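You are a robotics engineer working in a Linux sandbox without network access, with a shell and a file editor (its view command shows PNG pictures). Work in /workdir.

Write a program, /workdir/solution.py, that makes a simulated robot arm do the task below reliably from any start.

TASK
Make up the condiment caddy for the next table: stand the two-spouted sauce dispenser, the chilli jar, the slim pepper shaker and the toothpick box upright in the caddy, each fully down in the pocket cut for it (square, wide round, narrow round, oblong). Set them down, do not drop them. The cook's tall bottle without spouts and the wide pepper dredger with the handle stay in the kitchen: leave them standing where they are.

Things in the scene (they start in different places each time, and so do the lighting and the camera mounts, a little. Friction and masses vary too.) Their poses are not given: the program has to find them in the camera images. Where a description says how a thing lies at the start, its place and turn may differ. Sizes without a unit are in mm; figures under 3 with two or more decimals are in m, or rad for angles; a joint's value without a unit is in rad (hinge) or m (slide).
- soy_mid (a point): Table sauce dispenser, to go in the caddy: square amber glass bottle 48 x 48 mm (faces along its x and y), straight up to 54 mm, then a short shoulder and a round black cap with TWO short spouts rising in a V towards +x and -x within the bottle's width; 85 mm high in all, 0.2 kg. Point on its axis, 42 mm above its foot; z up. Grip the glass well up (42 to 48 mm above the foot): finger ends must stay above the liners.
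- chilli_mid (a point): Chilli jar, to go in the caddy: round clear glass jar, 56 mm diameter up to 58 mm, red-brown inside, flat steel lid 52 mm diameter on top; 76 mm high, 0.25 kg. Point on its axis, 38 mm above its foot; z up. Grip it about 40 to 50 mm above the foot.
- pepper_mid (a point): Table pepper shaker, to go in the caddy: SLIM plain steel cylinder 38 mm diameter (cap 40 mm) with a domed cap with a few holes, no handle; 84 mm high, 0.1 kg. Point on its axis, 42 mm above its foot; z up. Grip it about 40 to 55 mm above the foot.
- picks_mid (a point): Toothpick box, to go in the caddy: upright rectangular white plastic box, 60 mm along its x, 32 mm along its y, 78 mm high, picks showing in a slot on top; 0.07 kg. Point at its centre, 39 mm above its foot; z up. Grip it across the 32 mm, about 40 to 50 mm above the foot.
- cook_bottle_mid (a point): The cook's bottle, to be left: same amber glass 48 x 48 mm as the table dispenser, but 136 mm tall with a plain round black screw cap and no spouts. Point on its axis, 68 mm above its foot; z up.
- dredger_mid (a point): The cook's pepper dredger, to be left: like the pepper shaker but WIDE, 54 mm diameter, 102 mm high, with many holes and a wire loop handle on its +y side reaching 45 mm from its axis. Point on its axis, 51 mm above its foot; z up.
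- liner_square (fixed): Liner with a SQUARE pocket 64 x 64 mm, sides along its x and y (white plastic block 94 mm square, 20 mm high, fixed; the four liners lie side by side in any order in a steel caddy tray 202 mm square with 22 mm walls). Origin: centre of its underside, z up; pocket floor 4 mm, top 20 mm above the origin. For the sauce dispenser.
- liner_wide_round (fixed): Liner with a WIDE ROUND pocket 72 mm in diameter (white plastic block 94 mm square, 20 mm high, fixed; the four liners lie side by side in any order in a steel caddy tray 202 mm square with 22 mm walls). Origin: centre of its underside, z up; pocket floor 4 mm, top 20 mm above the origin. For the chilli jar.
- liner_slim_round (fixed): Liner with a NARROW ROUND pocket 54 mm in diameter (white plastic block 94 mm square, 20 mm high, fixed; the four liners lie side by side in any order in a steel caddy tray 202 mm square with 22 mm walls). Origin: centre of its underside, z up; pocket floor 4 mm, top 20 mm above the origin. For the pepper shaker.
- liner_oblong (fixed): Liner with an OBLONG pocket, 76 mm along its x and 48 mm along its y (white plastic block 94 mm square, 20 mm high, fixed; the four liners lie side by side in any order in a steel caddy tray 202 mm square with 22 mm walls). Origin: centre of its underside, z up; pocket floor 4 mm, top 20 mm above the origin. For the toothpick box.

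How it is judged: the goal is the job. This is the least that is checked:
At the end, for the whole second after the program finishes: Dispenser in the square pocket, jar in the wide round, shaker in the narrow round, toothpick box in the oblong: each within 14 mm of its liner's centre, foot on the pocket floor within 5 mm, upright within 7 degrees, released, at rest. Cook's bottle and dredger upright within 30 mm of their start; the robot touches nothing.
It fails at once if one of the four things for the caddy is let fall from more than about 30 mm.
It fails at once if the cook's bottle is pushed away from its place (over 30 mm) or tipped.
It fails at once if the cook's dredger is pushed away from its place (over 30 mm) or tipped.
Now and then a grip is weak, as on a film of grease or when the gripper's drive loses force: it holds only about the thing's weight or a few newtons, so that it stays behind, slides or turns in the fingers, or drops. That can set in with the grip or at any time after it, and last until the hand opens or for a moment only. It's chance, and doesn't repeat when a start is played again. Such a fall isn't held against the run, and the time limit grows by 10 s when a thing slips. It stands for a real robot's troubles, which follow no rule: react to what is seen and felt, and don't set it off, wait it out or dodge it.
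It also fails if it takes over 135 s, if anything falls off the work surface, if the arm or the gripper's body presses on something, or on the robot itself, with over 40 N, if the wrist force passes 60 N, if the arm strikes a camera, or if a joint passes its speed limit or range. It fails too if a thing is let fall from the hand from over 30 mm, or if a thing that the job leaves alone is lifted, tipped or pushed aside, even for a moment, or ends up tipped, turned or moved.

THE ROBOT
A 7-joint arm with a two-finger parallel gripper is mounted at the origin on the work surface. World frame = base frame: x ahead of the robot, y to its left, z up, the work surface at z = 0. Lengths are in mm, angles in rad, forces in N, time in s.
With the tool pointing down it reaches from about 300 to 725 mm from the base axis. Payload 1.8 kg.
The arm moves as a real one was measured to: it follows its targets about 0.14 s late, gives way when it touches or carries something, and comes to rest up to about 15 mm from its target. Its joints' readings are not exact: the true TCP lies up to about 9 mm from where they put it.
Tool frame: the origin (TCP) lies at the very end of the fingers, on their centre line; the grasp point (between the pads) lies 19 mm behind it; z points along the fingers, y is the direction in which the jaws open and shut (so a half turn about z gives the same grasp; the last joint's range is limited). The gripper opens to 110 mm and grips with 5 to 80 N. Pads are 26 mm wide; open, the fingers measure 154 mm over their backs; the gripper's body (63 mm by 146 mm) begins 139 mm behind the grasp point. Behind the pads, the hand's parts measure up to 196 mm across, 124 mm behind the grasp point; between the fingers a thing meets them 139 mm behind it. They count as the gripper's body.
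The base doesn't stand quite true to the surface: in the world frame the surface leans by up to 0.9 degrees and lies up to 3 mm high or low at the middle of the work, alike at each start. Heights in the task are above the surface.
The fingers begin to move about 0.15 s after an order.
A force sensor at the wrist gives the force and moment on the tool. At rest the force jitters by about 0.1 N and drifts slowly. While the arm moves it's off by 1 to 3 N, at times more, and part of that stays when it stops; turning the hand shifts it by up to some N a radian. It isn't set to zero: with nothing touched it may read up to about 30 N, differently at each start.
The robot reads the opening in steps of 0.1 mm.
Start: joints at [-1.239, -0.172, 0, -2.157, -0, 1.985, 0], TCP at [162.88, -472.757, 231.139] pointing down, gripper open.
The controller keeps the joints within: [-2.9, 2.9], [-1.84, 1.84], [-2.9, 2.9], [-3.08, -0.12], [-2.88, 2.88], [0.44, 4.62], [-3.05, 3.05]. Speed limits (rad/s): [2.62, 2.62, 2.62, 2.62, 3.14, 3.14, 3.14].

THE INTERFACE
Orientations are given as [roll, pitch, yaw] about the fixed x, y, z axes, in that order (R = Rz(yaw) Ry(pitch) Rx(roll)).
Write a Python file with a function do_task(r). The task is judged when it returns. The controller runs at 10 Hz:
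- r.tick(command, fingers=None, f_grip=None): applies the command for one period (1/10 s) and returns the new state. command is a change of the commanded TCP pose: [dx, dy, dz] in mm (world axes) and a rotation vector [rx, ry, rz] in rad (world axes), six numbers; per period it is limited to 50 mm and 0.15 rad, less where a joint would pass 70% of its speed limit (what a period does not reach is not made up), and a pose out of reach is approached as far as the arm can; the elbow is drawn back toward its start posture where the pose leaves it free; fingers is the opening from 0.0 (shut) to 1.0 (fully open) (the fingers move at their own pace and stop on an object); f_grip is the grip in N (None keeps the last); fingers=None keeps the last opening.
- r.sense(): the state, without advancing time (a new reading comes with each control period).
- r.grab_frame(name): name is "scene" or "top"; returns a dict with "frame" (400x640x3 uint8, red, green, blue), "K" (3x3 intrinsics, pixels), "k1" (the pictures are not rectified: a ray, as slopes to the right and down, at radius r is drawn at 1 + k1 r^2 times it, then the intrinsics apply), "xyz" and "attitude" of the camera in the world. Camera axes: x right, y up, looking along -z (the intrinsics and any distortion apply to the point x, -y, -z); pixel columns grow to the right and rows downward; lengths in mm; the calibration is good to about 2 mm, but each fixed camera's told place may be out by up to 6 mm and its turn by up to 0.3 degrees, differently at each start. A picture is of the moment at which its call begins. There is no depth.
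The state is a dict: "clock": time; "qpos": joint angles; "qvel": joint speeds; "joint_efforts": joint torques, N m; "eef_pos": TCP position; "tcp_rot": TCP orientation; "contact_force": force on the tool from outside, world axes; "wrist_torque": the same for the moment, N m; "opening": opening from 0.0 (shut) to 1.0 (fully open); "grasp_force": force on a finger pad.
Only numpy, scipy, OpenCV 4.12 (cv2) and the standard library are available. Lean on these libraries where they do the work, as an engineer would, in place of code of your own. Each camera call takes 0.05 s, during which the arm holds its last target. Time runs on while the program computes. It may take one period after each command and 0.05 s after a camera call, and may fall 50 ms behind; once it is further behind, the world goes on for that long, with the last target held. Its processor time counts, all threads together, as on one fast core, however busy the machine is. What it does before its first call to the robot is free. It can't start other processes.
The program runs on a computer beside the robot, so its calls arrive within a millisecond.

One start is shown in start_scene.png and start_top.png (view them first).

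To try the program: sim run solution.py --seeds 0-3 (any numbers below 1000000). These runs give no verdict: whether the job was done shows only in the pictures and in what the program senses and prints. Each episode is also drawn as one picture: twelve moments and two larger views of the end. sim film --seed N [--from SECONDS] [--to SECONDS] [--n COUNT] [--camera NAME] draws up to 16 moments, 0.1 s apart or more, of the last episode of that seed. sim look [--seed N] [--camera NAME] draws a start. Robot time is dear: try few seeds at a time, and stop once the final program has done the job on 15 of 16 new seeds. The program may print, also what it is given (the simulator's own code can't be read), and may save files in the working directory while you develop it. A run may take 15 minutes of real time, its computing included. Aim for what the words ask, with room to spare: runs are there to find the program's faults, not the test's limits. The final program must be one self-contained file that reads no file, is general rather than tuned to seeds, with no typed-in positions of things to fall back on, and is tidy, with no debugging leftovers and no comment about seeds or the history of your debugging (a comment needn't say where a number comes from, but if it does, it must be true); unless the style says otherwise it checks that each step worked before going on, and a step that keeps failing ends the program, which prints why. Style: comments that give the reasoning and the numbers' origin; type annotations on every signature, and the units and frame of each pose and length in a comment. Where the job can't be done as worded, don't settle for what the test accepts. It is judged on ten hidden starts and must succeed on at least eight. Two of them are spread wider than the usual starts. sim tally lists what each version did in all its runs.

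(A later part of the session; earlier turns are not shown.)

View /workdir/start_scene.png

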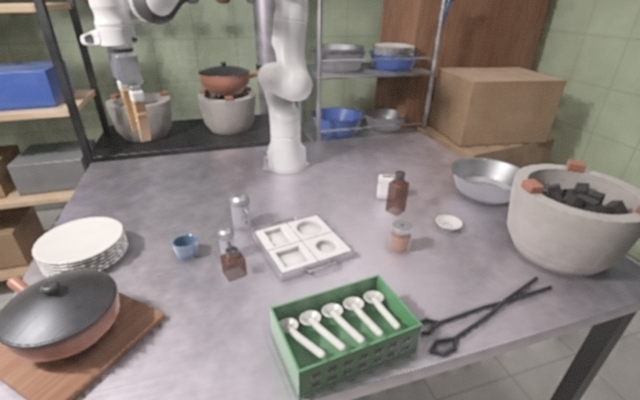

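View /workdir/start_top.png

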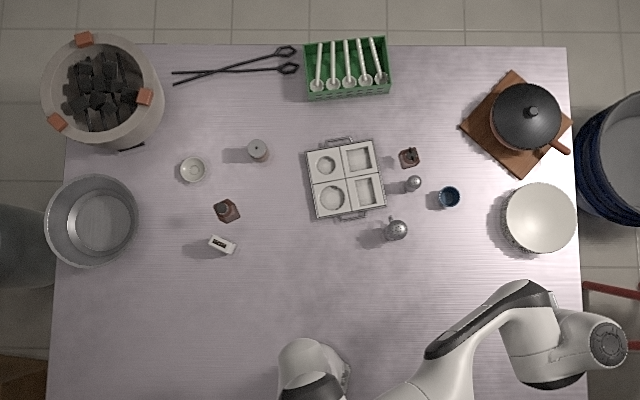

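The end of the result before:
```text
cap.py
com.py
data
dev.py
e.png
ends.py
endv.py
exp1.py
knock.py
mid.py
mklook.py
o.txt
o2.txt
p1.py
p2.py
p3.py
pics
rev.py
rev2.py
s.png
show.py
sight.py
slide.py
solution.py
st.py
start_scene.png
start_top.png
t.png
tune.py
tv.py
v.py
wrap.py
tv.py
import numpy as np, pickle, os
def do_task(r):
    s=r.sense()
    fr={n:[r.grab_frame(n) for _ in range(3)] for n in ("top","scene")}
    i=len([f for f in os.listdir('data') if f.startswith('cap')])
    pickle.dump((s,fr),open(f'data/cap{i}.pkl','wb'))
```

```bash
cd /workdir; cat mklook.py; for t in 31 32.2 33.4 34.6; do sim film --seed 310 --from $t --to $(python3 -c "print($t+0.9)") --n 4 --camera scene; done; python3 -c "
import cv2,numpy as np
L=[]
for i in range(6,10):
    a=cv2.imread(f'pics/part_{i}_310.png');print(a.shape)
"
```

```text
# dev tool: estimate camera poses of the uncalibrated `look` pictures from the fixed clutter
from com import *
from scipy.optimize import least_squares
import sys
ref=load(3)
def unp(f,uv,z):
    K=f['K'];u=(uv[0]-K[0,2])/K[0,0];v=(uv[1]-K[1,2])/K[0,0];d=1+f['k1']*(u*u+v*v);u/=d;v/=d
    ray=Rot.from_euler('xyz',f['attitude']).apply([u,-v,-1]);return f['xyz']+ray*(z-f['xyz'][2])/ray[2]
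def G(a):
    g=np.log(cv2.GaussianBlur(a.astype(np.float32),(0,0),1)+10)
    e=np.sqrt((cv2.Sobel(g,-1,1,0)**2+cv2.Sobel(g,-1,0,1)**2).sum(2));return e/(e+.5)
W=np.array([[900,100,5],[900,200,5],[880,330,5],[790,20,60],[810,-200,60],[900,-100,60],[740,-430,15],[590,-600,15],[900,-580,15],[470,-530,40],[560,-600,50],[450,500,80],[550,560,80],[350,560,80],[730,460,190],[0,0,30],[900,-190,70],[900,30,70]],float)
def reg(n,img):
    f=ref[n];A=G(f['frame']);B=G(img);P=[];U=[]
    for w in W:
        c=proj(f,w);h=18;m=45
        if not(10<c[0]<630 and 10<c[1]<390):continue
        t=cv2.getRectSubPix(A,(2*h+1,)*2,tuple(map(float,c)));S=cv2.getRectSubPix(B,(2*(h+m)+1,)*2,tuple(map(float,c)))
        M=cv2.matchTemplate(S,t,cv2.TM_CCOEFF_NORMED);_,v,_,l=cv2.minMaxLoc(M)
        if v>.45:P.append(w);U.append(c+np.array(l)-m)
    P=np.array(P);U=np.array(U)
    def mk(x):return dict(f,xyz=f['xyz']+x[:3]*20,attitude=f['attitude']+x[3:]*.03,frame=img)
    x=np.zeros(6)
    for sc in(8,3,1):x=least_squares(lambda x:np.r_[(proj(mk(x),P)-U).ravel(),x*.7],x,loss='cauchy',f_scale=sc).x
    return mk(x),int((np.linalg.norm(proj(mk(x),P)-U,axis=1)<2).sum())
out=[]
a,b=int(sys.argv[1]),int(sys.argv[2])
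for i in range(a,b,2):
    d={};q=[]
    for n,j in(('top',i),('scene',i+1)):
        d[n],k=reg(n,cv2.imread(f'pics/look_{j}.png')[...,::-1].astype(np.float32));q.append(k)
    print(q,end='');out.append(d)
pickle.dump(out,open(sys.argv[3],'wb'))
picture: /workdir/pics/part_6_310.png
picture: /workdir/pics/part_7_310.png
picture: /workdir/pics/part_8_310.png
picture: /workdir/pics/part_9_310.png
(900, 1200, 3)
(900, 1200, 3)
(900, 1200, 3)
(900, 1200, 3)
```

```bash
cd /workdir; python3 -c "
import cv2,numpy as np
L=[]
for i in range(6,10):
    a=cv2.imread(f'pics/part_{i}_310.png')
    r=[]
    for y in(0,450):
      for x in (0,600):
        c=a[y+100:y+250,x+370:x+520].astype(np.float32)
        r.append(np.clip(cv2.resize(c*2,None,fx=3,fy=3,interpolation=cv2.INTER_CUBIC),0,255).astype(np.uint8))
    L.append(np.hstack(r))
cv2.imwrite('e.png',np.vstack(L))
"; python3 mklook.py 259 261 data/l310.pkl; python3 - <<'E'
import pickle,numpy as np,cv2
import tv,v as V
d=pickle.load(open('data/l310.pkl','rb'))[0]
txt,im,(c,P,T,cal)=tv.run(d);print(txt);print(c,{k:p.round(1) for k,p in T.items()})
cv2.imwrite('t.png',im[...,::-1])
E
```

View /workdir/e.png

View /workdir/t.png

```text
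[12, 10]2.1 5.1s cad 1.14 lm 6 1.2 [-0.2 -6.6 -3.3] soy 2.64/1.74 cook 2.67/1.77 pick 1.73/0.83 cup 2.16/1.26 chil 1.14/0.69 pepp 1.19/0.57 dred 0.64/0.06![793.  12.][434. 402.] dish 1.12/0.67 
[ 6.35300000e+02 -7.11000000e+01  1.31875827e-01  0.00000000e+00] {'soy': array([ 401.6, -356.8,    1.2,    0. ]), 'cook_bottle': array([ 5.880e+02, -3.936e+02,  2.000e-01,  0.000e+00]), 'picks': array([ 319.6, -352.8,    1.7,    0. ]), 'cup': array([403.6, 286.8,   0. ,   0. ]), 'chilli': array([504.4, 462.8,   0. ,   0. ]), 'pepper': array([ 490. , -207.2,    0. ,    0. ]), 'dredger': array([792.8,  12.4,   0. ,   0. ]), 'dish': array([573.2, 244.8,   0. ,   0. ])}
```

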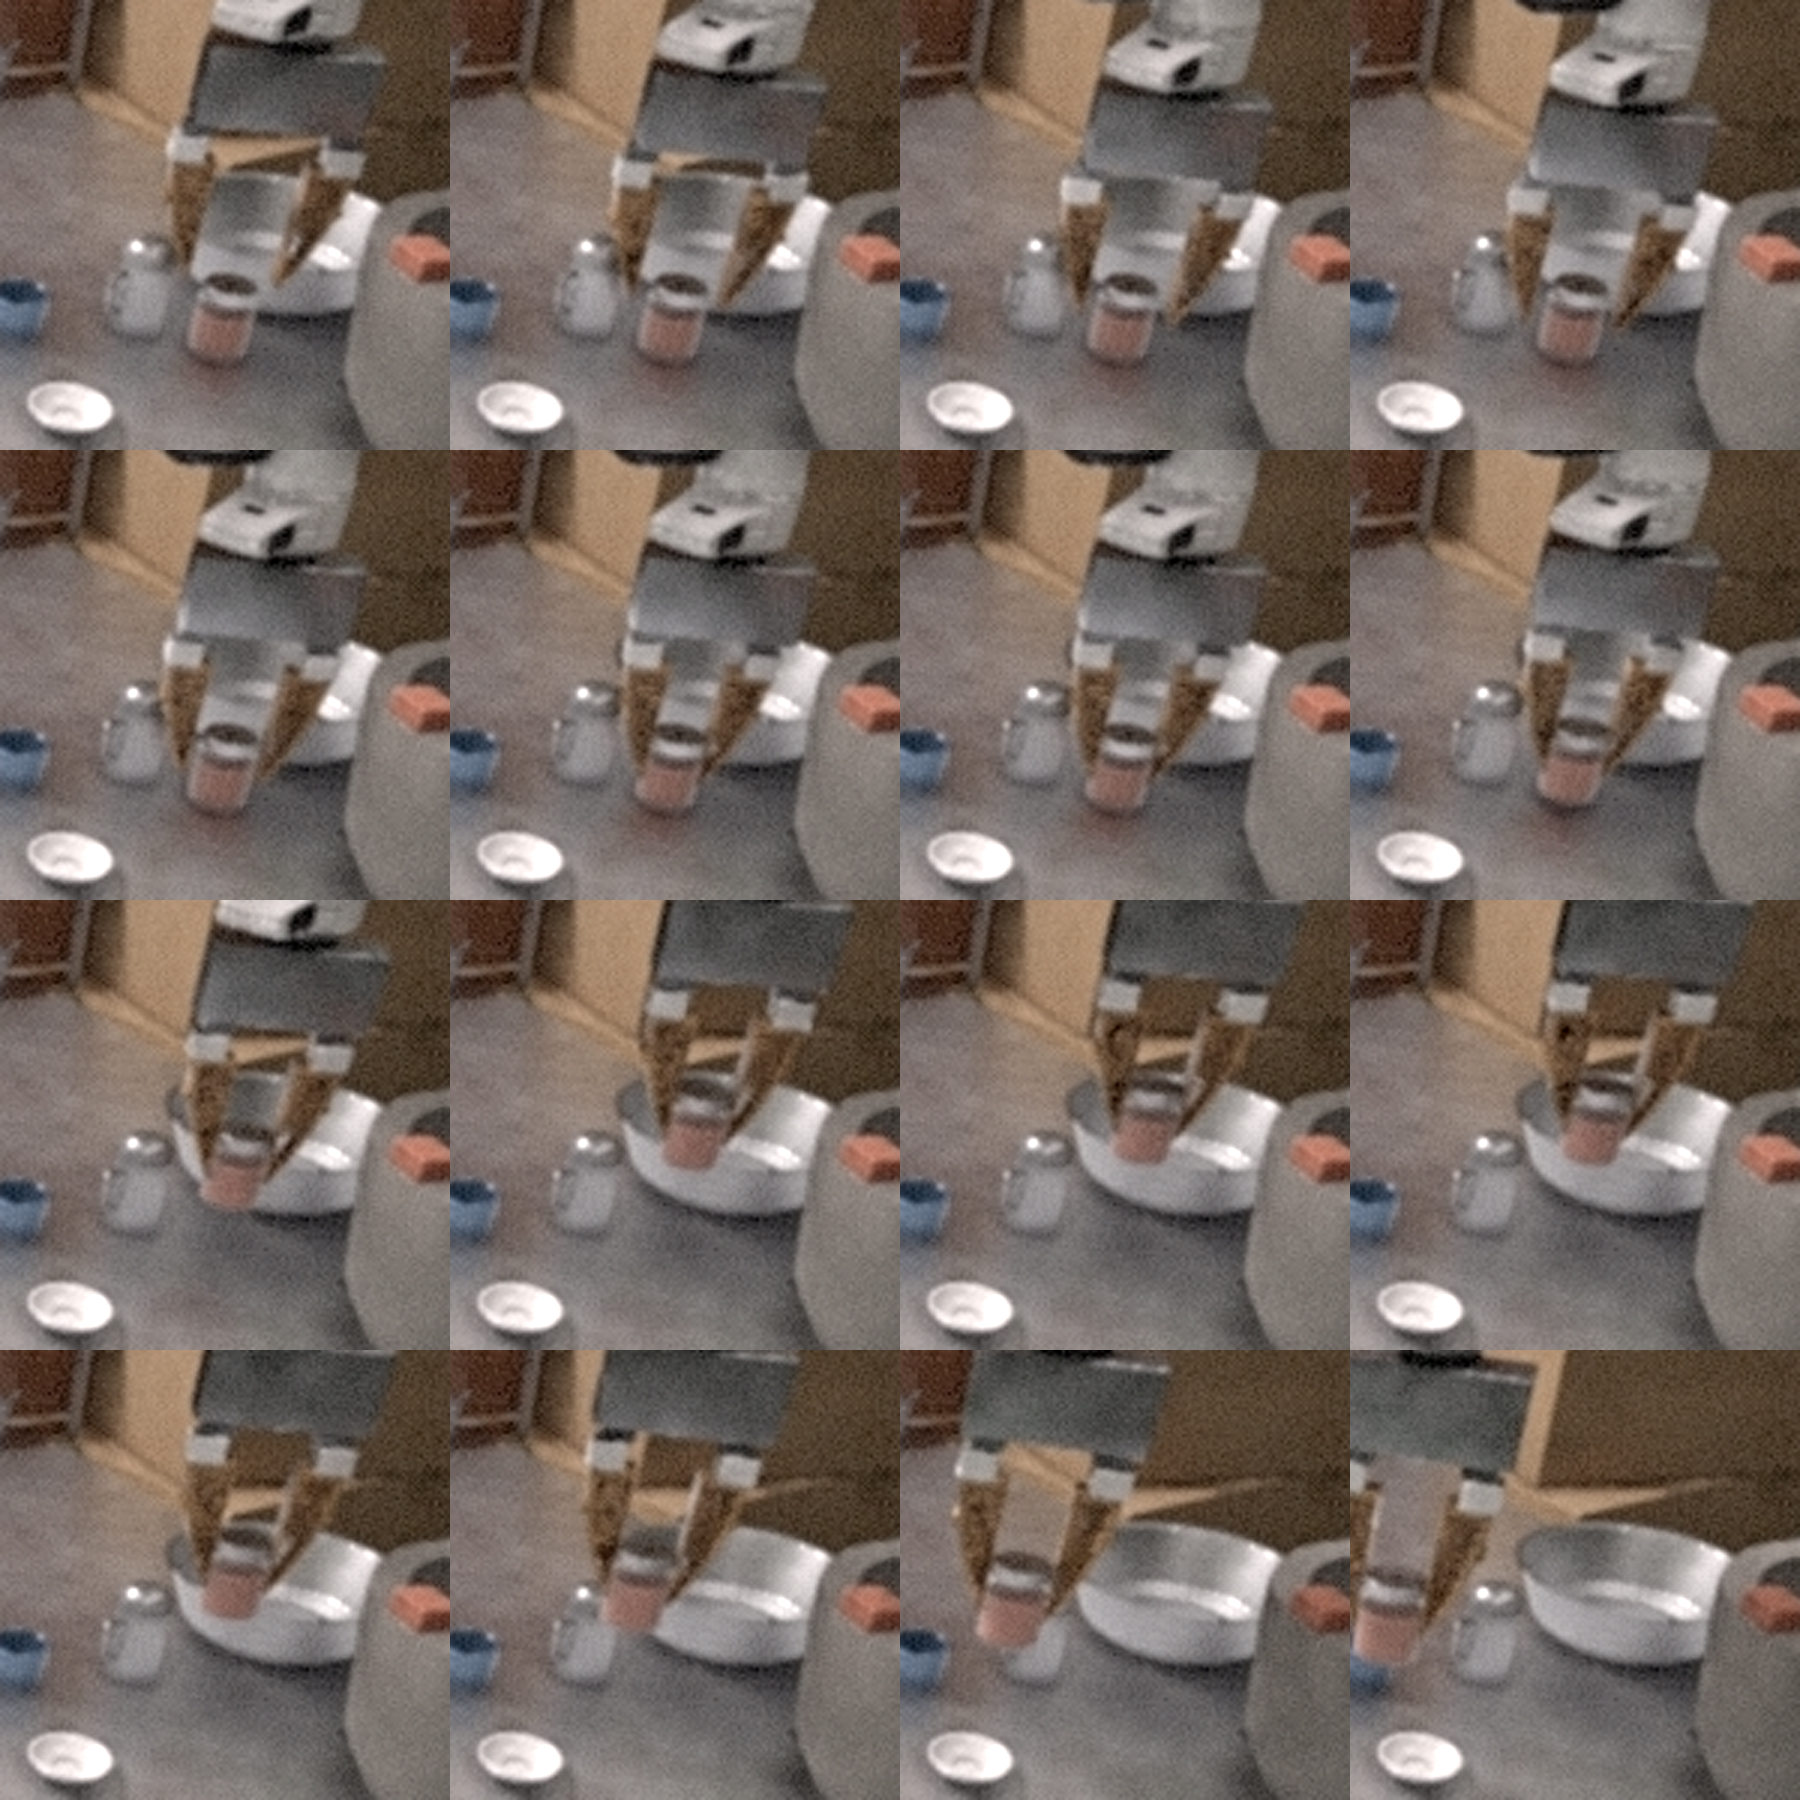

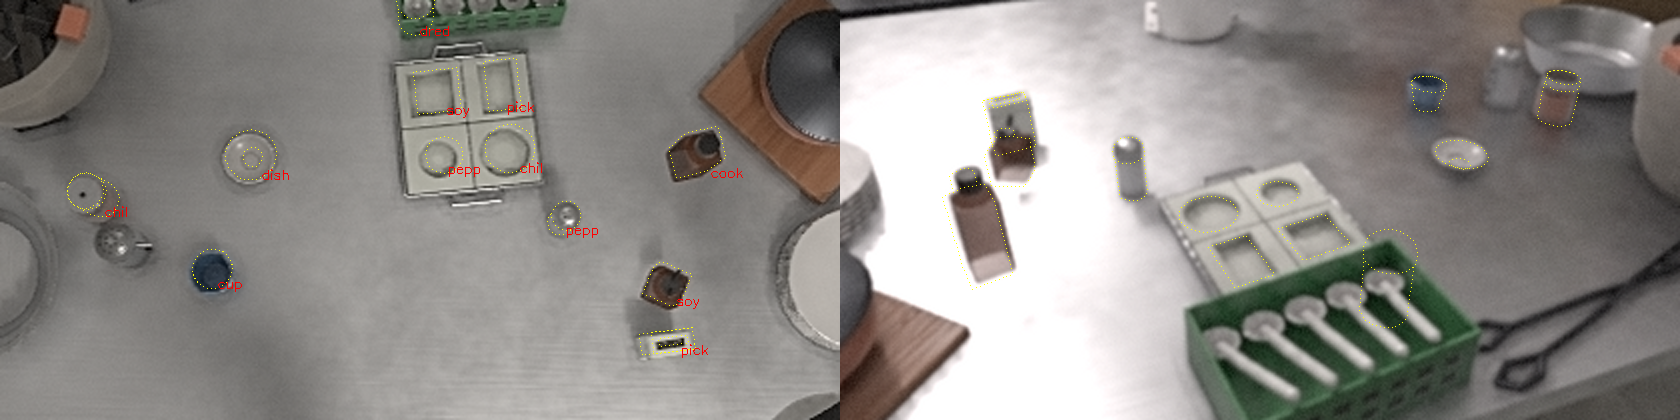

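```bash
cd /workdir; cat > dr.py <<'E'
import pickle,numpy as np,cv2,sys
import tv,v as V
from multiprocessing import Pool
def run(d):
    e=V.Eyes(tv.Fake(d));e.look();c=e.find_caddy()
    e.add_landmark(V.CADDY,c,22,9);e.calibration.solve()
    O=[];old=V.assign
    def hook(o,l):O.append(o);return old(o,l)
    V.assign=hook;F=e.find_things(c);V.assign=old
    out={}
    for n,fs in O[1].items():
        out[n]=[]
        for f in fs:
            sh,pose=f.shape,f.pose
            ar=e.calibration.on_table(pose[:2],sh.size[2]/2)
            cl=[V.sample(e.coloured,e.calibration.cameras['top'].project(ar+V.ring(D,0))).mean() for D in (2*sh.radius+36,50,80)]
            top=e.template('top',sh,pose).score(e.cues['top']);side=V.best_shift(e.template('scene',sh,pose),e.cues['scene'],1.5)[1]
            out[n].append((*pose[:2],f.score,top,side,*cl))
    return out,{n:(f.pose,f.score) for n,f in F.items()}
if __name__=='__main__':
    D=tv.allsets()+pickle.load(open('data/l310.pkl','rb'))
    pickle.dump(Pool(4).map(run,D),open('data/dr.pkl','wb'))
E
python3 dr.py; cat > dr2.py <<'E'
import pickle,numpy as np
np.set_printoptions(precision=2,suppress=True,linewidth=150)
R=pickle.load(open('data/dr.pkl','rb'))
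print('missing',[(i,set('soy picks chilli pepper dredger cook_bottle cup dish'.split())-set(F)) for i,(o,F) in enumerate(R) if len(F)<8])
for i,(o,F) in enumerate(R):
    A=np.array(o['dredger']);others=[p for n,(p,s) in F.items() if n!='dredger']
    A=A[[all(np.hypot(*(a[:2]-p[:2]))>46 for p in others) for a in A]];A=A[np.argsort(-A[:,2])]
    B=[A[0]]+[a for a in A if np.hypot(*(a[:2]-A[0,:2]))>46][:1]
    if B[0][2]<.85 or (len(B)>1 and B[1][2]>.5):print(i,*B)
P=np.array([p for o,F in R for n,(p,s) in F.items()]);print(np.percentile(P[:,0],[0,1,99,100]),np.percentile(np.hypot(P[:,0],P[:,1]),[0,1,99,100]))
E
python3 dr2.py
```

```text
missing []
0 [ 608.4  -345.6     1.14    0.78    0.52    0.      0.      0.  ] [798.    10.     0.59   0.55   0.06   0.2    0.6    0.36]
1 [ 477.2  -332.8     1.11    0.78    0.47    0.      0.      0.  ] [ 790.   -134.      0.59    0.39    0.36    0.23    0.24    0.13]
2 [472.8  295.6    1.11   0.79   0.45   0.     0.     0.  ] [791.2  -85.6    0.64   0.46   0.26   0.16   0.21   0.13]
3 [ 476.   -405.2     1.01    0.72    0.41    0.      0.      0.  ] [790.8    4.     0.62   0.53   0.13   0.19   0.24   0.23]
4 [ 465.2  -370.8     1.23    0.75    0.67    0.      0.      0.  ] [781.2    8.     0.63   0.5    0.18   0.15   0.14   0.21]
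5 [545.2  352.8    1.39   0.81   0.82   0.     0.     0.  ] [335.6  562.8    0.6    0.35   0.36   0.     0.     0.  ]
6 [444.8  313.6    0.9    0.56   0.49   0.03   0.     0.  ] [787.6    4.4    0.68   0.52   0.24   0.2    0.27   0.2 ]
7 [483.2  327.2    1.19   0.82   0.52   0.     0.     0.  ] [774.4    6.8    0.61   0.49   0.17   0.09   0.22   0.06]
8 [ 575.2  -238.8     1.16    0.77    0.56    0.      0.      0.  ] [799.6    8.4    0.6    0.49   0.15   0.19   0.31   0.29]
9 [ 585.2  -372.4     1.02    0.7     0.46    0.      0.      0.  ] [791.2    6.     0.58   0.56   0.04   0.2    0.44   0.22]
10 [373.2  273.6    1.41   0.78   0.9    0.     0.     0.  ] [792.4   14.4    0.56   0.49   0.09   0.14   0.22   0.21]
11 [ 540.   -271.6     1.27    0.7     0.82    0.      0.      0.  ] [791.2    3.6    0.55   0.55   0.04   0.22   0.59   0.35]
12 [569.6  228.4    1.33   0.71   0.89   0.     0.     0.  ] [801.2    3.2    0.59   0.56   0.06   0.15   0.16   0.2 ]
13 [ 552.4  -286.4     1.23    0.83    0.58    0.      0.      0.  ] [796.     8.4    0.64   0.52   0.17   0.15   0.23   0.2 ]
14 [ 537.2  -260.4     1.21    0.82    0.55    0.      0.      0.  ] [ 794.8  -134.4     0.58    0.43    0.22    0.16    0.04    0.06]
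15 [ 606.4  -300.4     1.21    0.76    0.64    0.      0.      0.  ] [798.    11.6    0.54   0.44   0.15   0.2    0.32   0.32]
16 [ 580.   -280.4     1.41    0.86    0.79    0.      0.      0.  ] [792.4    2.8    0.6    0.52   0.12   0.19   0.32   0.23]
17 [ 562.4  -216.4     1.07    0.78    0.41    0.      0.      0.  ] [ 798.   -134.4     0.53    0.49    0.21    0.27    0.36    0.25]
18 [568.8  210.     1.31   0.89   0.6    0.     0.     0.  ] [ 794.   -133.2     0.63    0.45    0.28    0.21    0.08    0.07]
21 [422.8  401.2    0.95   0.71   0.35   0.     0.     0.  ] [793.2   10.8    0.7    0.59   0.15   0.17   0.14   0.19]
22 [415.2  266.     1.12   0.73   0.56   0.     0.     0.  ] [ 797.2  -134.4     0.61    0.44    0.24    0.14    0.11    0.11]
23 [ 378.   -256.      0.81    0.54    0.38    0.      0.      0.  ] [801.2  -80.4    0.62   0.49   0.34   0.27   0.21   0.28]
24 [ 491.6  -392.4     0.97    0.7     0.39    0.      0.      0.  ] [776.4    3.2    0.6    0.58   0.03   0.13   0.21   0.11]
25 [440.4  278.4    0.81   0.61   0.28   0.     0.     0.  ] [784.     7.2    0.49   0.4    0.12   0.14   0.04   0.06]
26 [ 586.   -219.2     0.85    0.55    0.44    0.      0.      0.  ] [795.6    0.4    0.62   0.6    0.09   0.23   0.49   0.28]
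28 [535.6  258.     1.49   0.83   0.95   0.     0.     0.  ] [ 794.   -135.2     0.7     0.42    0.39    0.15    0.02    0.01]
29 [390.4  220.4    1.07   0.67   0.57   0.     0.     0.  ] [781.2    7.2    0.52   0.45   0.11   0.2    0.23   0.13]
30 [606.8  296.8    1.36   0.77   0.83   0.     0.     0.  ] [798.8    2.8    0.59   0.54   0.07   0.16   0.67   0.29]
31 [ 586.   -344.      1.47    0.79    0.97    0.      0.      0.  ] [794.4   12.     0.61   0.45   0.32   0.24   0.37   0.29]
32 [ 572.4  -378.      1.58    0.87    1.03    0.04    0.      0.  ] [790.4   14.4    0.56   0.46   0.15   0.16   0.14   0.24]
33 [ 445.2  -232.      0.88    0.52    0.51    0.      0.      0.  ] [785.6  -42.     0.55   0.41   0.21   0.1    0.05   0.  ]
34 [452.4  276.     1.18   0.81   0.52   0.     0.     0.  ] [780.8    4.     0.61   0.54   0.1    0.     0.     0.  ]
35 [ 424.4  -385.2     1.08    0.73    0.49    0.      0.      0.  ] [ 796.   -134.8     0.66    0.51    0.24    0.21    0.27    0.14]
36 [626.8  339.2    1.07   0.68   0.56   0.     0.     0.  ] [ 794.8  -134.4     0.63    0.46    0.24    0.2     0.14    0.1 ]
37 [ 461.6  -392.      0.92    0.55    0.53    0.      0.      0.  ] [ 807.6  -135.6     0.66    0.5     0.23    0.12    0.06    0.1 ]
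40 [519.2  408.4    1.04   0.79   0.35   0.     0.     0.  ] [790.8   14.8    0.64   0.53   0.18   0.21   0.29   0.32]
41 [ 595.2  -399.6     1.43    0.75    0.98    0.01    0.      0.  ] [792.     4.4    0.62   0.58   0.07   0.21   0.37   0.23]
42 [532.4  196.4    1.05   0.78   0.39   0.     0.     0.  ] [ 795.2  -135.6     0.57    0.39    0.26    0.17    0.29    0.08]
43 [ 408.   -246.8     1.21    0.73    0.68    0.      0.      0.  ] [807.6    3.6    0.54   0.52   0.03   0.18   0.47   0.25]
44 [ 478.   -410.8     1.1     0.77    0.47    0.      0.      0.  ] [784.   -42.     0.68   0.45   0.36   0.22   0.19   0.11]
45 [801.6    2.     0.54   0.55  -0.01   0.     0.06   0.  ] [ 795.6  -135.2     0.54    0.35    0.27    0.      0.      0.  ]
46 [622.   220.     1.2    0.8    0.57   0.     0.     0.  ] [786.   -42.8    0.62   0.46   0.23   0.18   0.09   0.13]
47 [ 574.8  -218.8     0.95    0.66    0.43    0.      0.      0.  ] [804.4  -91.6    0.57   0.45   0.18   0.18   0.24   0.25]
48 [ 561.2  -410.      1.19    0.74    0.63    0.      0.      0.  ] [796.4    5.6    0.59   0.62  -0.04   0.15   0.16   0.19]
49 [507.6  205.6    1.22   0.82   0.57   0.     0.     0.  ] [ 801.2  -182.8     0.51    0.35    0.22    0.13    0.35    0.08]
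50 [ 432.8  -418.8     1.02    0.77    0.36    0.      0.      0.  ] [785.2  -44.8    0.61   0.42   0.27   0.06   0.     0.  ]
51 [463.2  244.     1.07   0.67   0.57   0.     0.     0.  ] [ 803.2  -182.      0.5     0.35    0.22    0.06    0.01    0.02]
52 [ 407.2  -250.4     1.01    0.71    0.42    0.      0.      0.  ] [ 802.8  -183.2     0.61    0.45    0.24    0.17    0.16    0.12]
53 [537.2  279.6    1.13   0.64   0.7    0.     0.     0.  ] [792.8  -86.8    0.61   0.49   0.21   0.22   0.12   0.17]
54 [ 456.   -369.6     1.05    0.74    0.44    0.      0.      0.  ] [ 796.   -136.8     0.63    0.45    0.27    0.13    0.16    0.09]
55 [ 578.8  -223.2     1.17    0.85    0.46    0.      0.      0.  ] [ 793.6  -135.6     0.57    0.41    0.22    0.16    0.09    0.06]
56 [478.8  342.     1.07   0.76   0.45   0.     0.     0.  ] [789.2    5.2    0.71   0.58   0.18   0.14   0.03   0.1 ]
57 [ 471.2  -414.8     1.14    0.85    0.41    0.      0.      0.  ] [795.2    3.6    0.68   0.64   0.05   0.19   0.34   0.23]
58 [419.2  268.8    1.04   0.73   0.45   0.     0.     0.  ] [782.8    4.4    0.62   0.48   0.19   0.03   0.     0.  ]
59 [ 576.4  -369.6     1.19    0.87    0.45    0.      0.      0.  ] [ 796.   -135.2     0.55    0.42    0.23    0.22    0.04    0.11]
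60 [428.4  365.2    1.09   0.74   0.5    0.     0.     0.  ] [ 788.8  -134.4     0.59    0.48    0.15    0.2     0.27    0.15]
61 [ 551.6  -261.2     1.22    0.88    0.48    0.      0.      0.  ] [788.   -42.8    0.71   0.53   0.26   0.18   0.09   0.12]
62 [583.6  367.6    0.94   0.63   0.44   0.     0.     0.  ] [791.6    9.6    0.72   0.69   0.13   0.24   0.47   0.47]
63 [ 546.8  -216.8     1.06    0.73    0.47    0.      0.      0.  ] [ 794.4  -135.6     0.65    0.45    0.29    0.16    0.01    0.  ]
64 [545.2  267.6    1.17   0.8    0.53   0.     0.     0.  ] [782.     6.4    0.5    0.44   0.09   0.19   0.31   0.13]
65 [387.6  281.6    0.74   0.5    0.33   0.     0.     0.  ] [789.6   12.4    0.5    0.48   0.16   0.26   0.37   0.34]
66 [ 624.   -244.      0.91    0.61    0.43    0.      0.      0.  ] [792.     2.     0.62   0.55   0.14   0.22   0.28   0.23]
68 [ 422.   -253.6     1.13    0.91    0.32    0.      0.      0.  ] [785.2  -41.6    0.67   0.46   0.3    0.18   0.15   0.08]
69 [636.4  345.2    1.49   0.79   1.     0.     0.     0.  ] [791.6    3.2    0.71   0.53   0.25   0.17   0.31   0.2 ]
70 [444.4  382.     1.25   0.84   0.59   0.     0.     0.  ] [791.6    2.     0.65   0.54   0.16   0.06   0.04   0.07]
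71 [ 440.8  -237.6     1.06    0.74    0.46    0.      0.      0.  ] [782.8    3.2    0.52   0.46   0.09   0.19   0.32   0.18]
72 [ 617.2  -252.8     1.67    0.89    1.11    0.      0.      0.  ] [792.4    4.8    0.72   0.7    0.07   0.22   0.54   0.41]
73 [ 403.2  -236.8     0.94    0.77    0.25    0.      0.      0.  ] [796.4  -89.6    0.69   0.53   0.25   0.2    0.34   0.26]
74 [617.6  396.8    1.36   0.69   0.96   0.     0.     0.  ] [ 811.6  -138.      0.62    0.37    0.4     0.22    0.33    0.24]
75 [ 400.4  -280.      1.27    0.69    0.83    0.      0.      0.  ] [796.8   13.2    0.56   0.44   0.17   0.16   0.19   0.29]
76 [436.   406.4    1.24   0.82   0.61   0.     0.     0.  ] [793.6    2.4    0.57   0.51   0.08   0.11   0.29   0.12]
78 [ 572.8  -364.4     1.36    0.75    0.88    0.      0.      0.  ] [800.4    5.2    0.58   0.59  -0.01   0.13   0.28   0.21]
80 [ 570.8  -261.2     1.17    0.73    0.62    0.      0.      0.  ] [809.6  -89.6    0.53   0.54   0.12   0.26   0.56   0.32]
83 [586.8  354.     1.19   0.8    0.56   0.     0.     0.  ] [ 798.   -133.2     0.58    0.48    0.24    0.24    0.18    0.19]
84 [582.   355.2    1.29   0.93   0.52   0.     0.     0.  ] [ 796.8  -133.6     0.63    0.46    0.24    0.17    0.04    0.06]
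85 [462.4  398.     1.26   0.82   0.64   0.     0.     0.  ] [778.4    4.     0.53   0.44   0.12   0.     0.     0.  ]
86 [611.2  363.6    0.98   0.7    0.4    0.     0.     0.  ] [ 795.2  -133.2     0.63    0.43    0.28    0.13    0.      0.07]
87 [464.   388.     1.28   0.96   0.46   0.     0.     0.  ] [782.4    1.6    0.71   0.61   0.18   0.22   0.22   0.16]
88 [ 424.4  -265.2     0.93    0.58    0.5     0.      0.      0.  ] [800.8    4.     0.58   0.64  -0.09   0.2    0.57   0.21]
89 [ 428.   -236.      1.13    0.82    0.45    0.      0.      0.  ] [792.4   11.6    0.52   0.45   0.11   0.2    0.28   0.24]
90 [474.4  365.6    1.27   0.9    0.52   0.     0.     0.  ] [781.6  -46.     0.66   0.51   0.21   0.18   0.1    0.06]
92 [428.8  409.2    0.96   0.62   0.48   0.     0.     0.  ] [ 796.   -132.8     0.59    0.43    0.23    0.12    0.02    0.04]
93 [370.   424.     1.44   1.     0.62   0.     0.     0.  ] [792.4  -86.4    0.57   0.47   0.25   0.25   0.11   0.15]
94 [ 588.4  -248.4     1.03    0.74    0.42    0.      0.      0.  ] [779.6    4.     0.57   0.49   0.12   0.     0.     0.  ]
95 [413.6  362.     1.15   0.85   0.43   0.     0.     0.  ] [ 794.8  -133.6     0.66    0.45    0.29    0.2     0.03    0.07]
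96 [ 584.   -214.      1.13    0.77    0.51    0.      0.      0.  ] [ 801.2  -181.6     0.52    0.38    0.2     0.09    0.      0.  ]
97 [ 620.8  -411.2     0.89    0.78    0.34    0.28    0.      0.  ] [ 796.   -134.8     0.67    0.54    0.25    0.23    0.18    0.09]
98 [ 582.8  -253.6     0.99    0.74    0.36    0.      0.      0.  ] [ 796.4  -134.8     0.69    0.51    0.26    0.07    0.      0.03]
99 [398.8  223.6    1.08   0.7    0.54   0.     0.     0.  ] [780.4    5.2    0.5    0.39   0.16   0.     0.     0.  ]
100 [ 599.6  -220.4     1.17    0.84    0.48    0.      0.      0.  ] [782.     1.2    0.67   0.56   0.21   0.22   0.52   0.21]
101 [403.2  207.2    1.29   0.74   0.78   0.     0.     0.  ] [797.6  -46.4    0.64   0.44   0.28   0.15   0.18   0.2 ]
102 [ 409.2  -266.      0.93    0.71    0.3     0.      0.      0.  ] [ 795.6  -135.2     0.58    0.45    0.19    0.15    0.17    0.09]
104 [ 580.4  -339.2     1.07    0.73    0.49    0.      0.      0.  ] [796.    10.     0.63   0.52   0.16   0.18   0.23   0.23]
105 [ 444.8  -346.8     1.07    0.75    0.46    0.      0.      0.  ] [789.6  -34.8    0.59   0.39   0.38   0.24   0.1    0.22]
106 [414.   205.6    1.29   0.7    0.84   0.     0.     0.  ] [786.     4.4    0.77   0.63   0.2    0.15   0.08   0.15]
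107 [ 611.6  -359.6     0.88    0.58    0.43    0.      0.      0.  ] [787.6    3.2    0.66   0.54   0.16   0.13   0.08   0.13]
108 [375.6  218.     1.15   0.78   0.53   0.     0.     0.  ] [778.     2.4    0.67   0.53   0.19   0.16   0.25   0.06]
109 [562.   287.6    1.07   0.71   0.51   0.     0.     0.  ] [783.2    3.2    0.67   0.56   0.15   0.17   0.13   0.13]
110 [491.6  399.6    1.32   1.01   0.44   0.     0.     0.  ] [784.8  -43.2    0.68   0.54   0.21   0.21   0.22   0.14]
111 [ 533.2  -231.2     1.01    0.81    0.29    0.      0.      0.  ] [ 794.   -136.      0.65    0.47    0.26    0.18    0.1     0.09]
113 [ 562.4  -408.      1.26    0.83    0.62    0.      0.      0.  ] [787.6    3.2    0.7    0.58   0.17   0.15   0.12   0.17]
114 [602.8  292.     1.22   0.83   0.56   0.     0.     0.  ] [792.4  -88.     0.65   0.51   0.23   0.22   0.29   0.18]
115 [394.4  292.8    1.12   0.72   0.58   0.     0.     0.  ] [778.8    3.6    0.6    0.43   0.23   0.18   0.13   0.08]
116 [595.2  215.6    1.33   0.92   0.59   0.     0.     0.  ] [ 797.6  -133.2     0.72    0.52    0.29    0.19    0.05    0.11]
118 [511.6  241.6    1.47   0.75   1.02   0.     0.     0.  ] [330.8  567.6    0.55   0.33   0.3    0.     0.     0.  ]
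119 [ 362.8  -236.8     1.02    0.79    0.33    0.      0.      0.  ] [792.4    5.6    0.65   0.61   0.07   0.17   0.3    0.19]
120 [ 539.2  -223.2     0.88    0.65    0.33    0.      0.      0.  ] [806.4    3.2    0.59   0.54   0.07   0.15   0.24   0.2 ]
121 [ 591.6  -294.8     1.25    0.69    0.8     0.      0.      0.  ] [792.8    2.4    0.63   0.54   0.13   0.09   0.     0.05]
122 [ 580.8  -397.6     1.34    0.85    0.7     0.      0.      0.  ] [794.4    2.     0.64   0.64   0.02   0.21   0.18   0.19]
123 [434.4  375.6    1.05   0.79   0.37   0.     0.     0.  ] [ 796.   -136.4     0.6     0.43    0.25    0.16    0.04    0.08]
124 [633.2  382.4    0.84   0.56   0.4    0.     0.     0.  ] [788.4    2.8    0.74   0.6    0.2    0.19   0.2    0.21]
125 [ 391.6  -289.2     0.98    0.77    0.3     0.      0.      0.  ] [ 796.8  -135.2     0.58    0.44    0.19    0.14    0.02    0.04]
126 [ 432.   -332.4     1.04    0.69    0.5     0.      0.      0.  ] [ 795.6  -135.6     0.67    0.46    0.3     0.15    0.1     0.08]
127 [607.6  335.2    1.28   0.67   0.87   0.     0.     0.  ] [791.6    1.2    0.78   0.71   0.11   0.19   0.11   0.18]
128 [460.   396.8    1.15   0.86   0.41   0.01   0.     0.  ] [ 796.   -133.6     0.61    0.45    0.23    0.19    0.12    0.07]
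129 [ 414.4  -256.8     0.93    0.62    0.44    0.      0.      0.  ] [778.     2.     0.63   0.54   0.14   0.19   0.13   0.1 ]
130 [569.2  342.     1.1    0.83   0.38   0.     0.     0.  ] [ 795.6  -134.8     0.67    0.47    0.3     0.19    0.09    0.06]
131 [ 535.2  -481.6     1.03    0.67    0.53    0.17    0.      0.  ] [779.6    6.     0.56   0.49   0.1    0.12   0.24   0.11]
132 [792.8   12.4    0.64   0.52   0.17   0.14   0.38   0.18] [434.   402.4    0.58   0.39   0.26   0.     0.     0.  ]
[297.6  344.8  680.19 801.6 ] [353.3  433.91 746.52 801.6 ]
```

```bash
cd /workdir; cat > dr3.py <<'E'
import pickle,numpy as np,cv2,tv,v as V
np.set_printoptions(precision=2,suppress=True,linewidth=150)
R=pickle.load(open('data/dr.pkl','rb'));D=tv.allsets()+pickle.load(open('data/l310.pkl','rb'))
A=np.array(R[45][0]['dredger']);print(A[np.argsort(-A[:,2])],R[45][1])
txt,im,_=tv.run(D[45]);print(txt)
L=[]
for i in(132,65,23,25,124):
    e=V.Eyes(tv.Fake(D[i]));e.look();p=np.r_[434,402,0,0] if i==132 else R[i][1]['dredger'][0];col=[]
    for n in('top','scene'):
        t=e.template(n,V.SHAPES['dredger'],p,2);c=t.pixels.mean(0)
        a=cv2.getRectSubPix(D[i][n]['frame'],(56,56),tuple(map(float,c)));a=cv2.resize(a*120/np.median(a),None,fx=6,fy=6,interpolation=cv2.INTER_CUBIC).clip(0,255).astype(np.uint8)
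        for u in (t.pixels-c+28)*6:cv2.circle(a,tuple(u.astype(int)),1,(255,255,0))
        col.append(a)
    L.append(np.vstack(col))
cv2.imwrite('t.png',np.vstack([im,np.hstack(L)])[...,::-1])
E
python3 dr3.py
```

View /workdir/t.png

```text
[[ 612.4   320.      0.64    0.4     0.35    0.      0.      0.  ]
 [ 414.4  -282.4     0.57    0.48    0.13    0.      0.      0.  ]
 [ 801.6     2.      0.54    0.55   -0.01    0.      0.06    0.  ]
 [ 431.6  -273.2     0.54    0.47    0.09    0.      0.      0.  ]
 [ 795.6  -135.2     0.54    0.35    0.27    0.      0.      0.  ]
 [ 786.8   -47.6     0.52    0.36    0.22    0.      0.      0.  ]
 [ 452.   -400.4     0.51    0.43    0.11    0.      0.      0.  ]
 [ 504.   -337.6     0.49    0.32    0.25    0.      0.      0.  ]
 [ 809.6   -88.      0.43    0.35    0.11    0.      0.      0.  ]
 [ 486.    484.      0.39    0.26    0.19    0.      0.      0.  ]
 [ 345.2   570.8     0.38    0.22    0.23    0.      0.      0.  ]
 [ 809.6    54.      0.37    0.26    0.15    0.      0.      0.01]
 [ 506.4   549.6     0.3     0.19    0.16    0.      0.      0.  ]
 [ 351.6   487.6     0.28    0.22    0.09    0.      0.      0.  ]
 [ 546.4   558.8     0.25    0.22    0.04    0.      0.      0.  ]
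 [ 521.6  -105.6     0.24    0.3    -0.09    0.      0.      0.  ]
 [ 264.8  -537.6     0.23    0.18    0.07    0.      0.      0.  ]
 [ 512.   -520.      0.23    0.25    0.      0.22    0.      0.  ]
 [ 312.4   510.4     0.15    0.2    -0.07    0.      0.      0.  ]
 [ 404.8   473.6    -0.01    0.03   -0.05    0.      0.      0.  ]] {'soy': (array([558.8 , 192.4 ,  -0.12,   0.  ]), 2.4686272621154783), 'cook_bottle': (array([510.8 , 336.  ,   0.56,   0.  ]), 2.468066143989563), 'picks': (array([ 559.6 , -145.2 ,    0.75,    0.  ]), 1.9604408502578736), 'cup': (array([376. , 258.4,   0. ,   0. ]), 1.920071578025818), 'chilli': (array([ 507.6, -341.2,    0. ,    0. ]), 0.9567559361457825), 'pepper': (array([622.8, 325.6,   0. ,   0. ]), 1.3335456013679505), 'dredger': (array([801.6,   2. ,   0. ,   0. ]), 0.5411786060780287), 'dish': (array([ 425.2, -282. ,    0. ,    0. ]), 1.186663067340851)}
2.2 5.3s cad 1.18 lm 6 0.2 [-0.7 -1.4  0.6] soy 2.47/1.57 cook 2.47/1.57 pick 1.96/1.06 cup 1.92/1.02 chil 0.96/0.46 pepp 1.33/0.66 dred 0.54/0.00![802.   2.][ 796. -135.] dish 1.19/0.71
```

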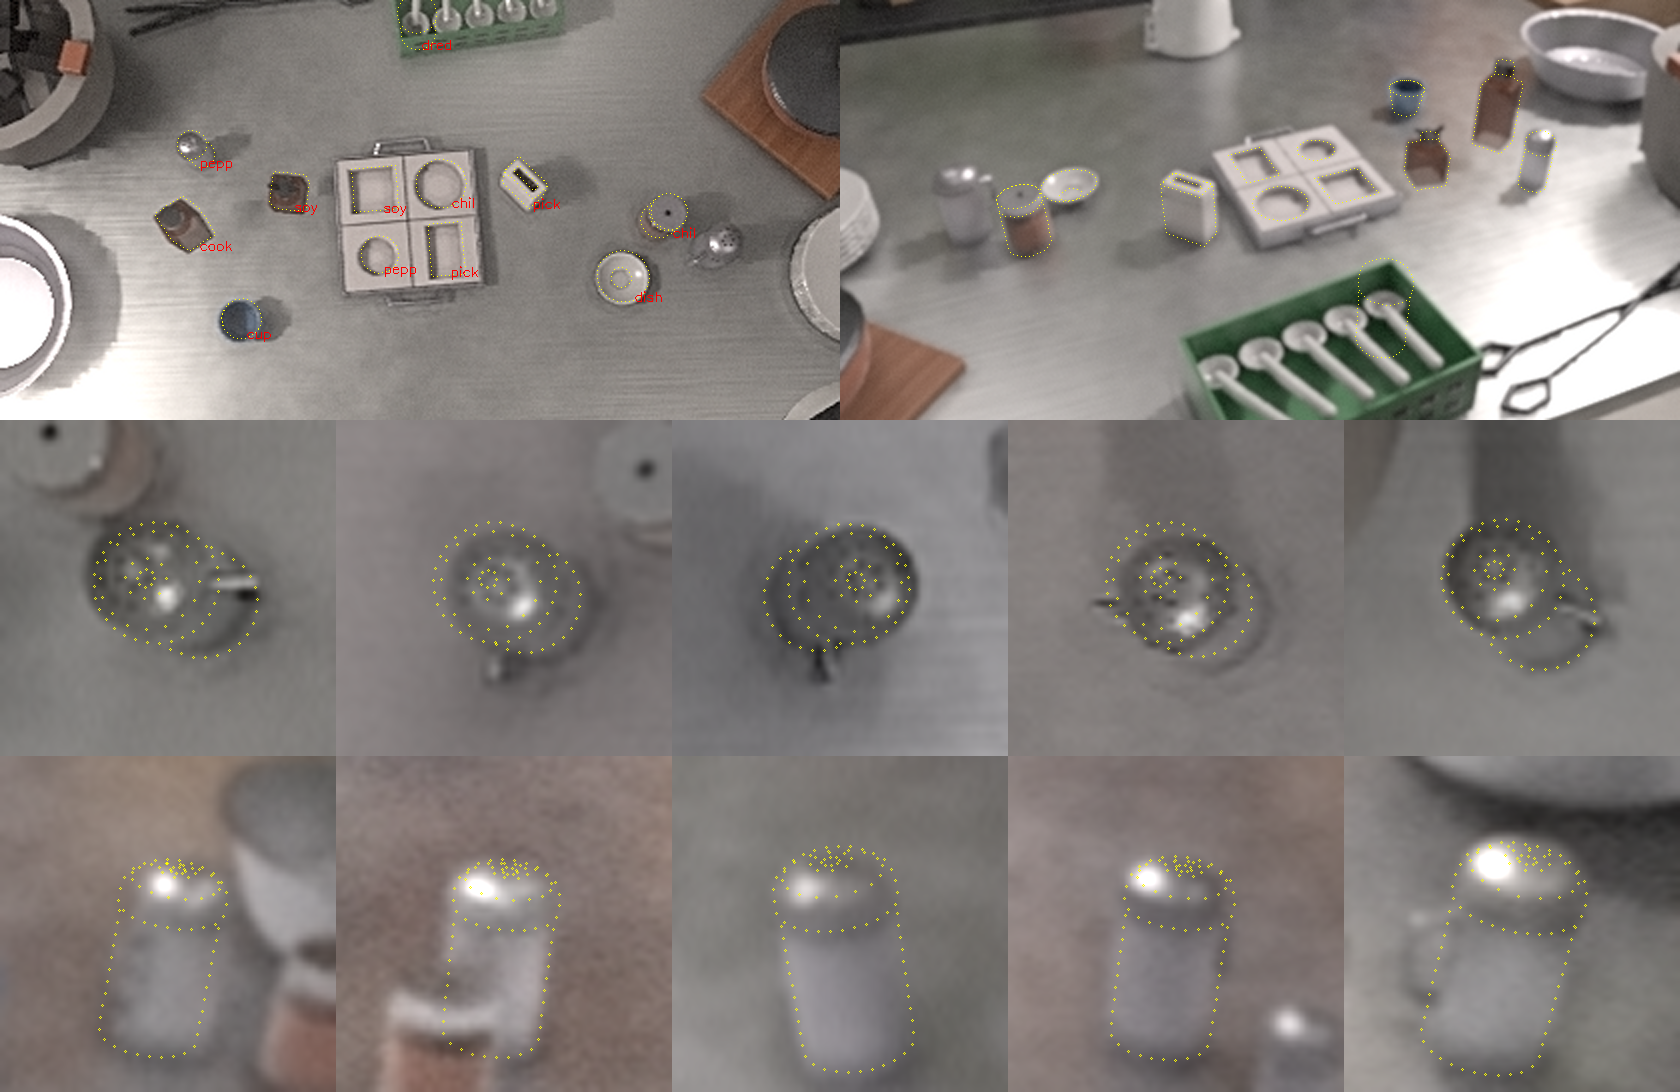

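```bash
cd /workdir; cat > dr4.py <<'E'
import pickle,numpy as np,cv2,tv,v as V
from multiprocessing import Pool
R=pickle.load(open('data/dr.pkl','rb'));D=tv.allsets()+pickle.load(open('data/l310.pkl','rb'))
def run(i):
    e=V.Eyes(tv.Fake(D[i]));e.look();soft=V.blur(e.cues['top'])
    ed=cv2.resize(np.hypot(soft[...,0],soft[...,1]),None,fx=.5,fy=.5,interpolation=cv2.INTER_AREA)
    o,F=R[i];out=[]
    T={n:p for n,(p,s) in F.items()}
    if i==45:T['dredger']=np.array([452,-400.])
    if i==132:T['dredger']=np.array([434,402.])
    for k,n in enumerate(o):
        sh=V.SHAPES[n]
        for a in o[n]:
            a=np.array(a);true=V.apart(a,T[n])<10
            if not true and any(V.apart(a,p)<46 for p in T.values()):continue
            px=e.calibration.cameras['top'].project(e.calibration.on_table(a[:2],sh.size[2]/2)+V.ring(2*sh.radius+36,0))
            s=V.sample(ed,px);c=V.sample(e.coloured,px)
            out.append((i,k,true,a[2]+1.5*max(a[5]-.2,0),c.mean(),(s>.3).mean(),s.mean(),np.maximum(c,s>.3).mean()))
    return out
A=np.array(sum(Pool(4).map(run,range(len(D))),[]));np.save('data/dr4.npy',A)
E
python3 dr4.py; cat > dr5.py <<'E'
import numpy as np
np.set_printoptions(precision=2,suppress=True,linewidth=150)
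A=np.load('data/dr4.npy')
for c in(4,5,6,7):print(c,np.percentile(A[A[:,2]==1,c],[50,90,99,100]),np.percentile(A[(A[:,2]==0)&(A[:,3]>.6),c],[0,5,20,50]))
for lab,pen in dict(old=1.5*np.maximum(A[:,4]-.2,0),a=1.5*np.maximum(A[:,7]-.2,0),b=1.5*np.maximum(A[:,7]-.3,0),c=1*np.maximum(A[:,7]-.25,0),d=1*np.maximum(A[:,7]-.3,0)).items():
    s=A[:,3]-pen;print(lab)
    for k in range(4):
        M=[];T=[]
        for i in range(133):
            m=(A[:,0]==i)&(A[:,1]==k);t=s[m&(A[:,2]==1)].max();M.append(t-s[m&(A[:,2]==0)].max());T.append(t)
        print('  ',k,np.sort(M)[:5],np.sort(T)[:4],s[(A[:,1]==k)&(A[:,2]==0)].max().round(2))
E
python3 dr5.py
```

```text
4 [0.   0.   0.03 0.26] [0.   0.   0.12 0.2 ]
5 [0.19 0.38 0.56 0.72] [0.   0.35 0.5  0.62]
6 [0.21 0.27 0.33 0.39] [0.08 0.3  0.34 0.42]
7 [0.19 0.38 0.56 0.72] [0.   0.38 0.53 0.69]
old
   0 [0.24 0.25 0.3  0.34 0.35] [0.75 0.76 0.81 0.82] 0.77
   1 [0.26 0.29 0.32 0.37 0.41] [0.65 0.69 0.74 0.8 ] 0.69
   2 [-0.06 -0.03  0.09  0.18  0.18] [0.51 0.58 0.74 0.81] 0.78
   3 [0.31 0.32 0.33 0.33 0.34] [0.67 0.68 0.7  0.73] 0.49
a
   0 [-0.01  0.07  0.2   0.3   0.31] [0.63 0.63 0.67 0.68] 0.69
   1 [0.01 0.14 0.27 0.4  0.46] [0.25 0.47 0.54 0.72] 0.5
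   2 [0.18 0.23 0.39 0.42 0.42] [0.51 0.58 0.62 0.71] 0.55
   3 [0.01 0.05 0.15 0.18 0.18] [0.15 0.19 0.19 0.31] 0.38
b
   0 [0.14 0.19 0.31 0.31 0.34] [0.75 0.76 0.78 0.78] 0.75
   1 [0.1  0.29 0.35 0.41 0.43] [0.4  0.62 0.69 0.74] 0.52
   2 [0.03 0.21 0.39 0.39 0.41] [0.51 0.58 0.74 0.77] 0.55
   3 [0.09 0.17 0.18 0.23 0.25] [0.3  0.34 0.34 0.46] 0.42
c
   0 [0.16 0.19 0.33 0.33 0.34] [0.75 0.76 0.76 0.8 ] 0.71
   1 [0.17 0.26 0.41 0.43 0.44] [0.43 0.6  0.74 0.76] 0.5
   2 [0.06 0.21 0.34 0.42 0.42] [0.51 0.58 0.74 0.81] 0.56
   3 [0.15 0.25 0.27 0.28 0.34] [0.4  0.44 0.46 0.51] 0.42
d
   0 [0.21 0.24 0.31 0.33 0.33] [0.75 0.76 0.81 0.81] 0.76
   1 [0.19 0.31 0.41 0.43 0.43] [0.48 0.65 0.74 0.8 ] 0.54
   2 [0.01 0.21 0.29 0.38 0.39] [0.51 0.58 0.74 0.81] 0.61
   3 [0.18 0.25 0.31 0.32 0.34] [0.45 0.49 0.51 0.56] 0.42
```

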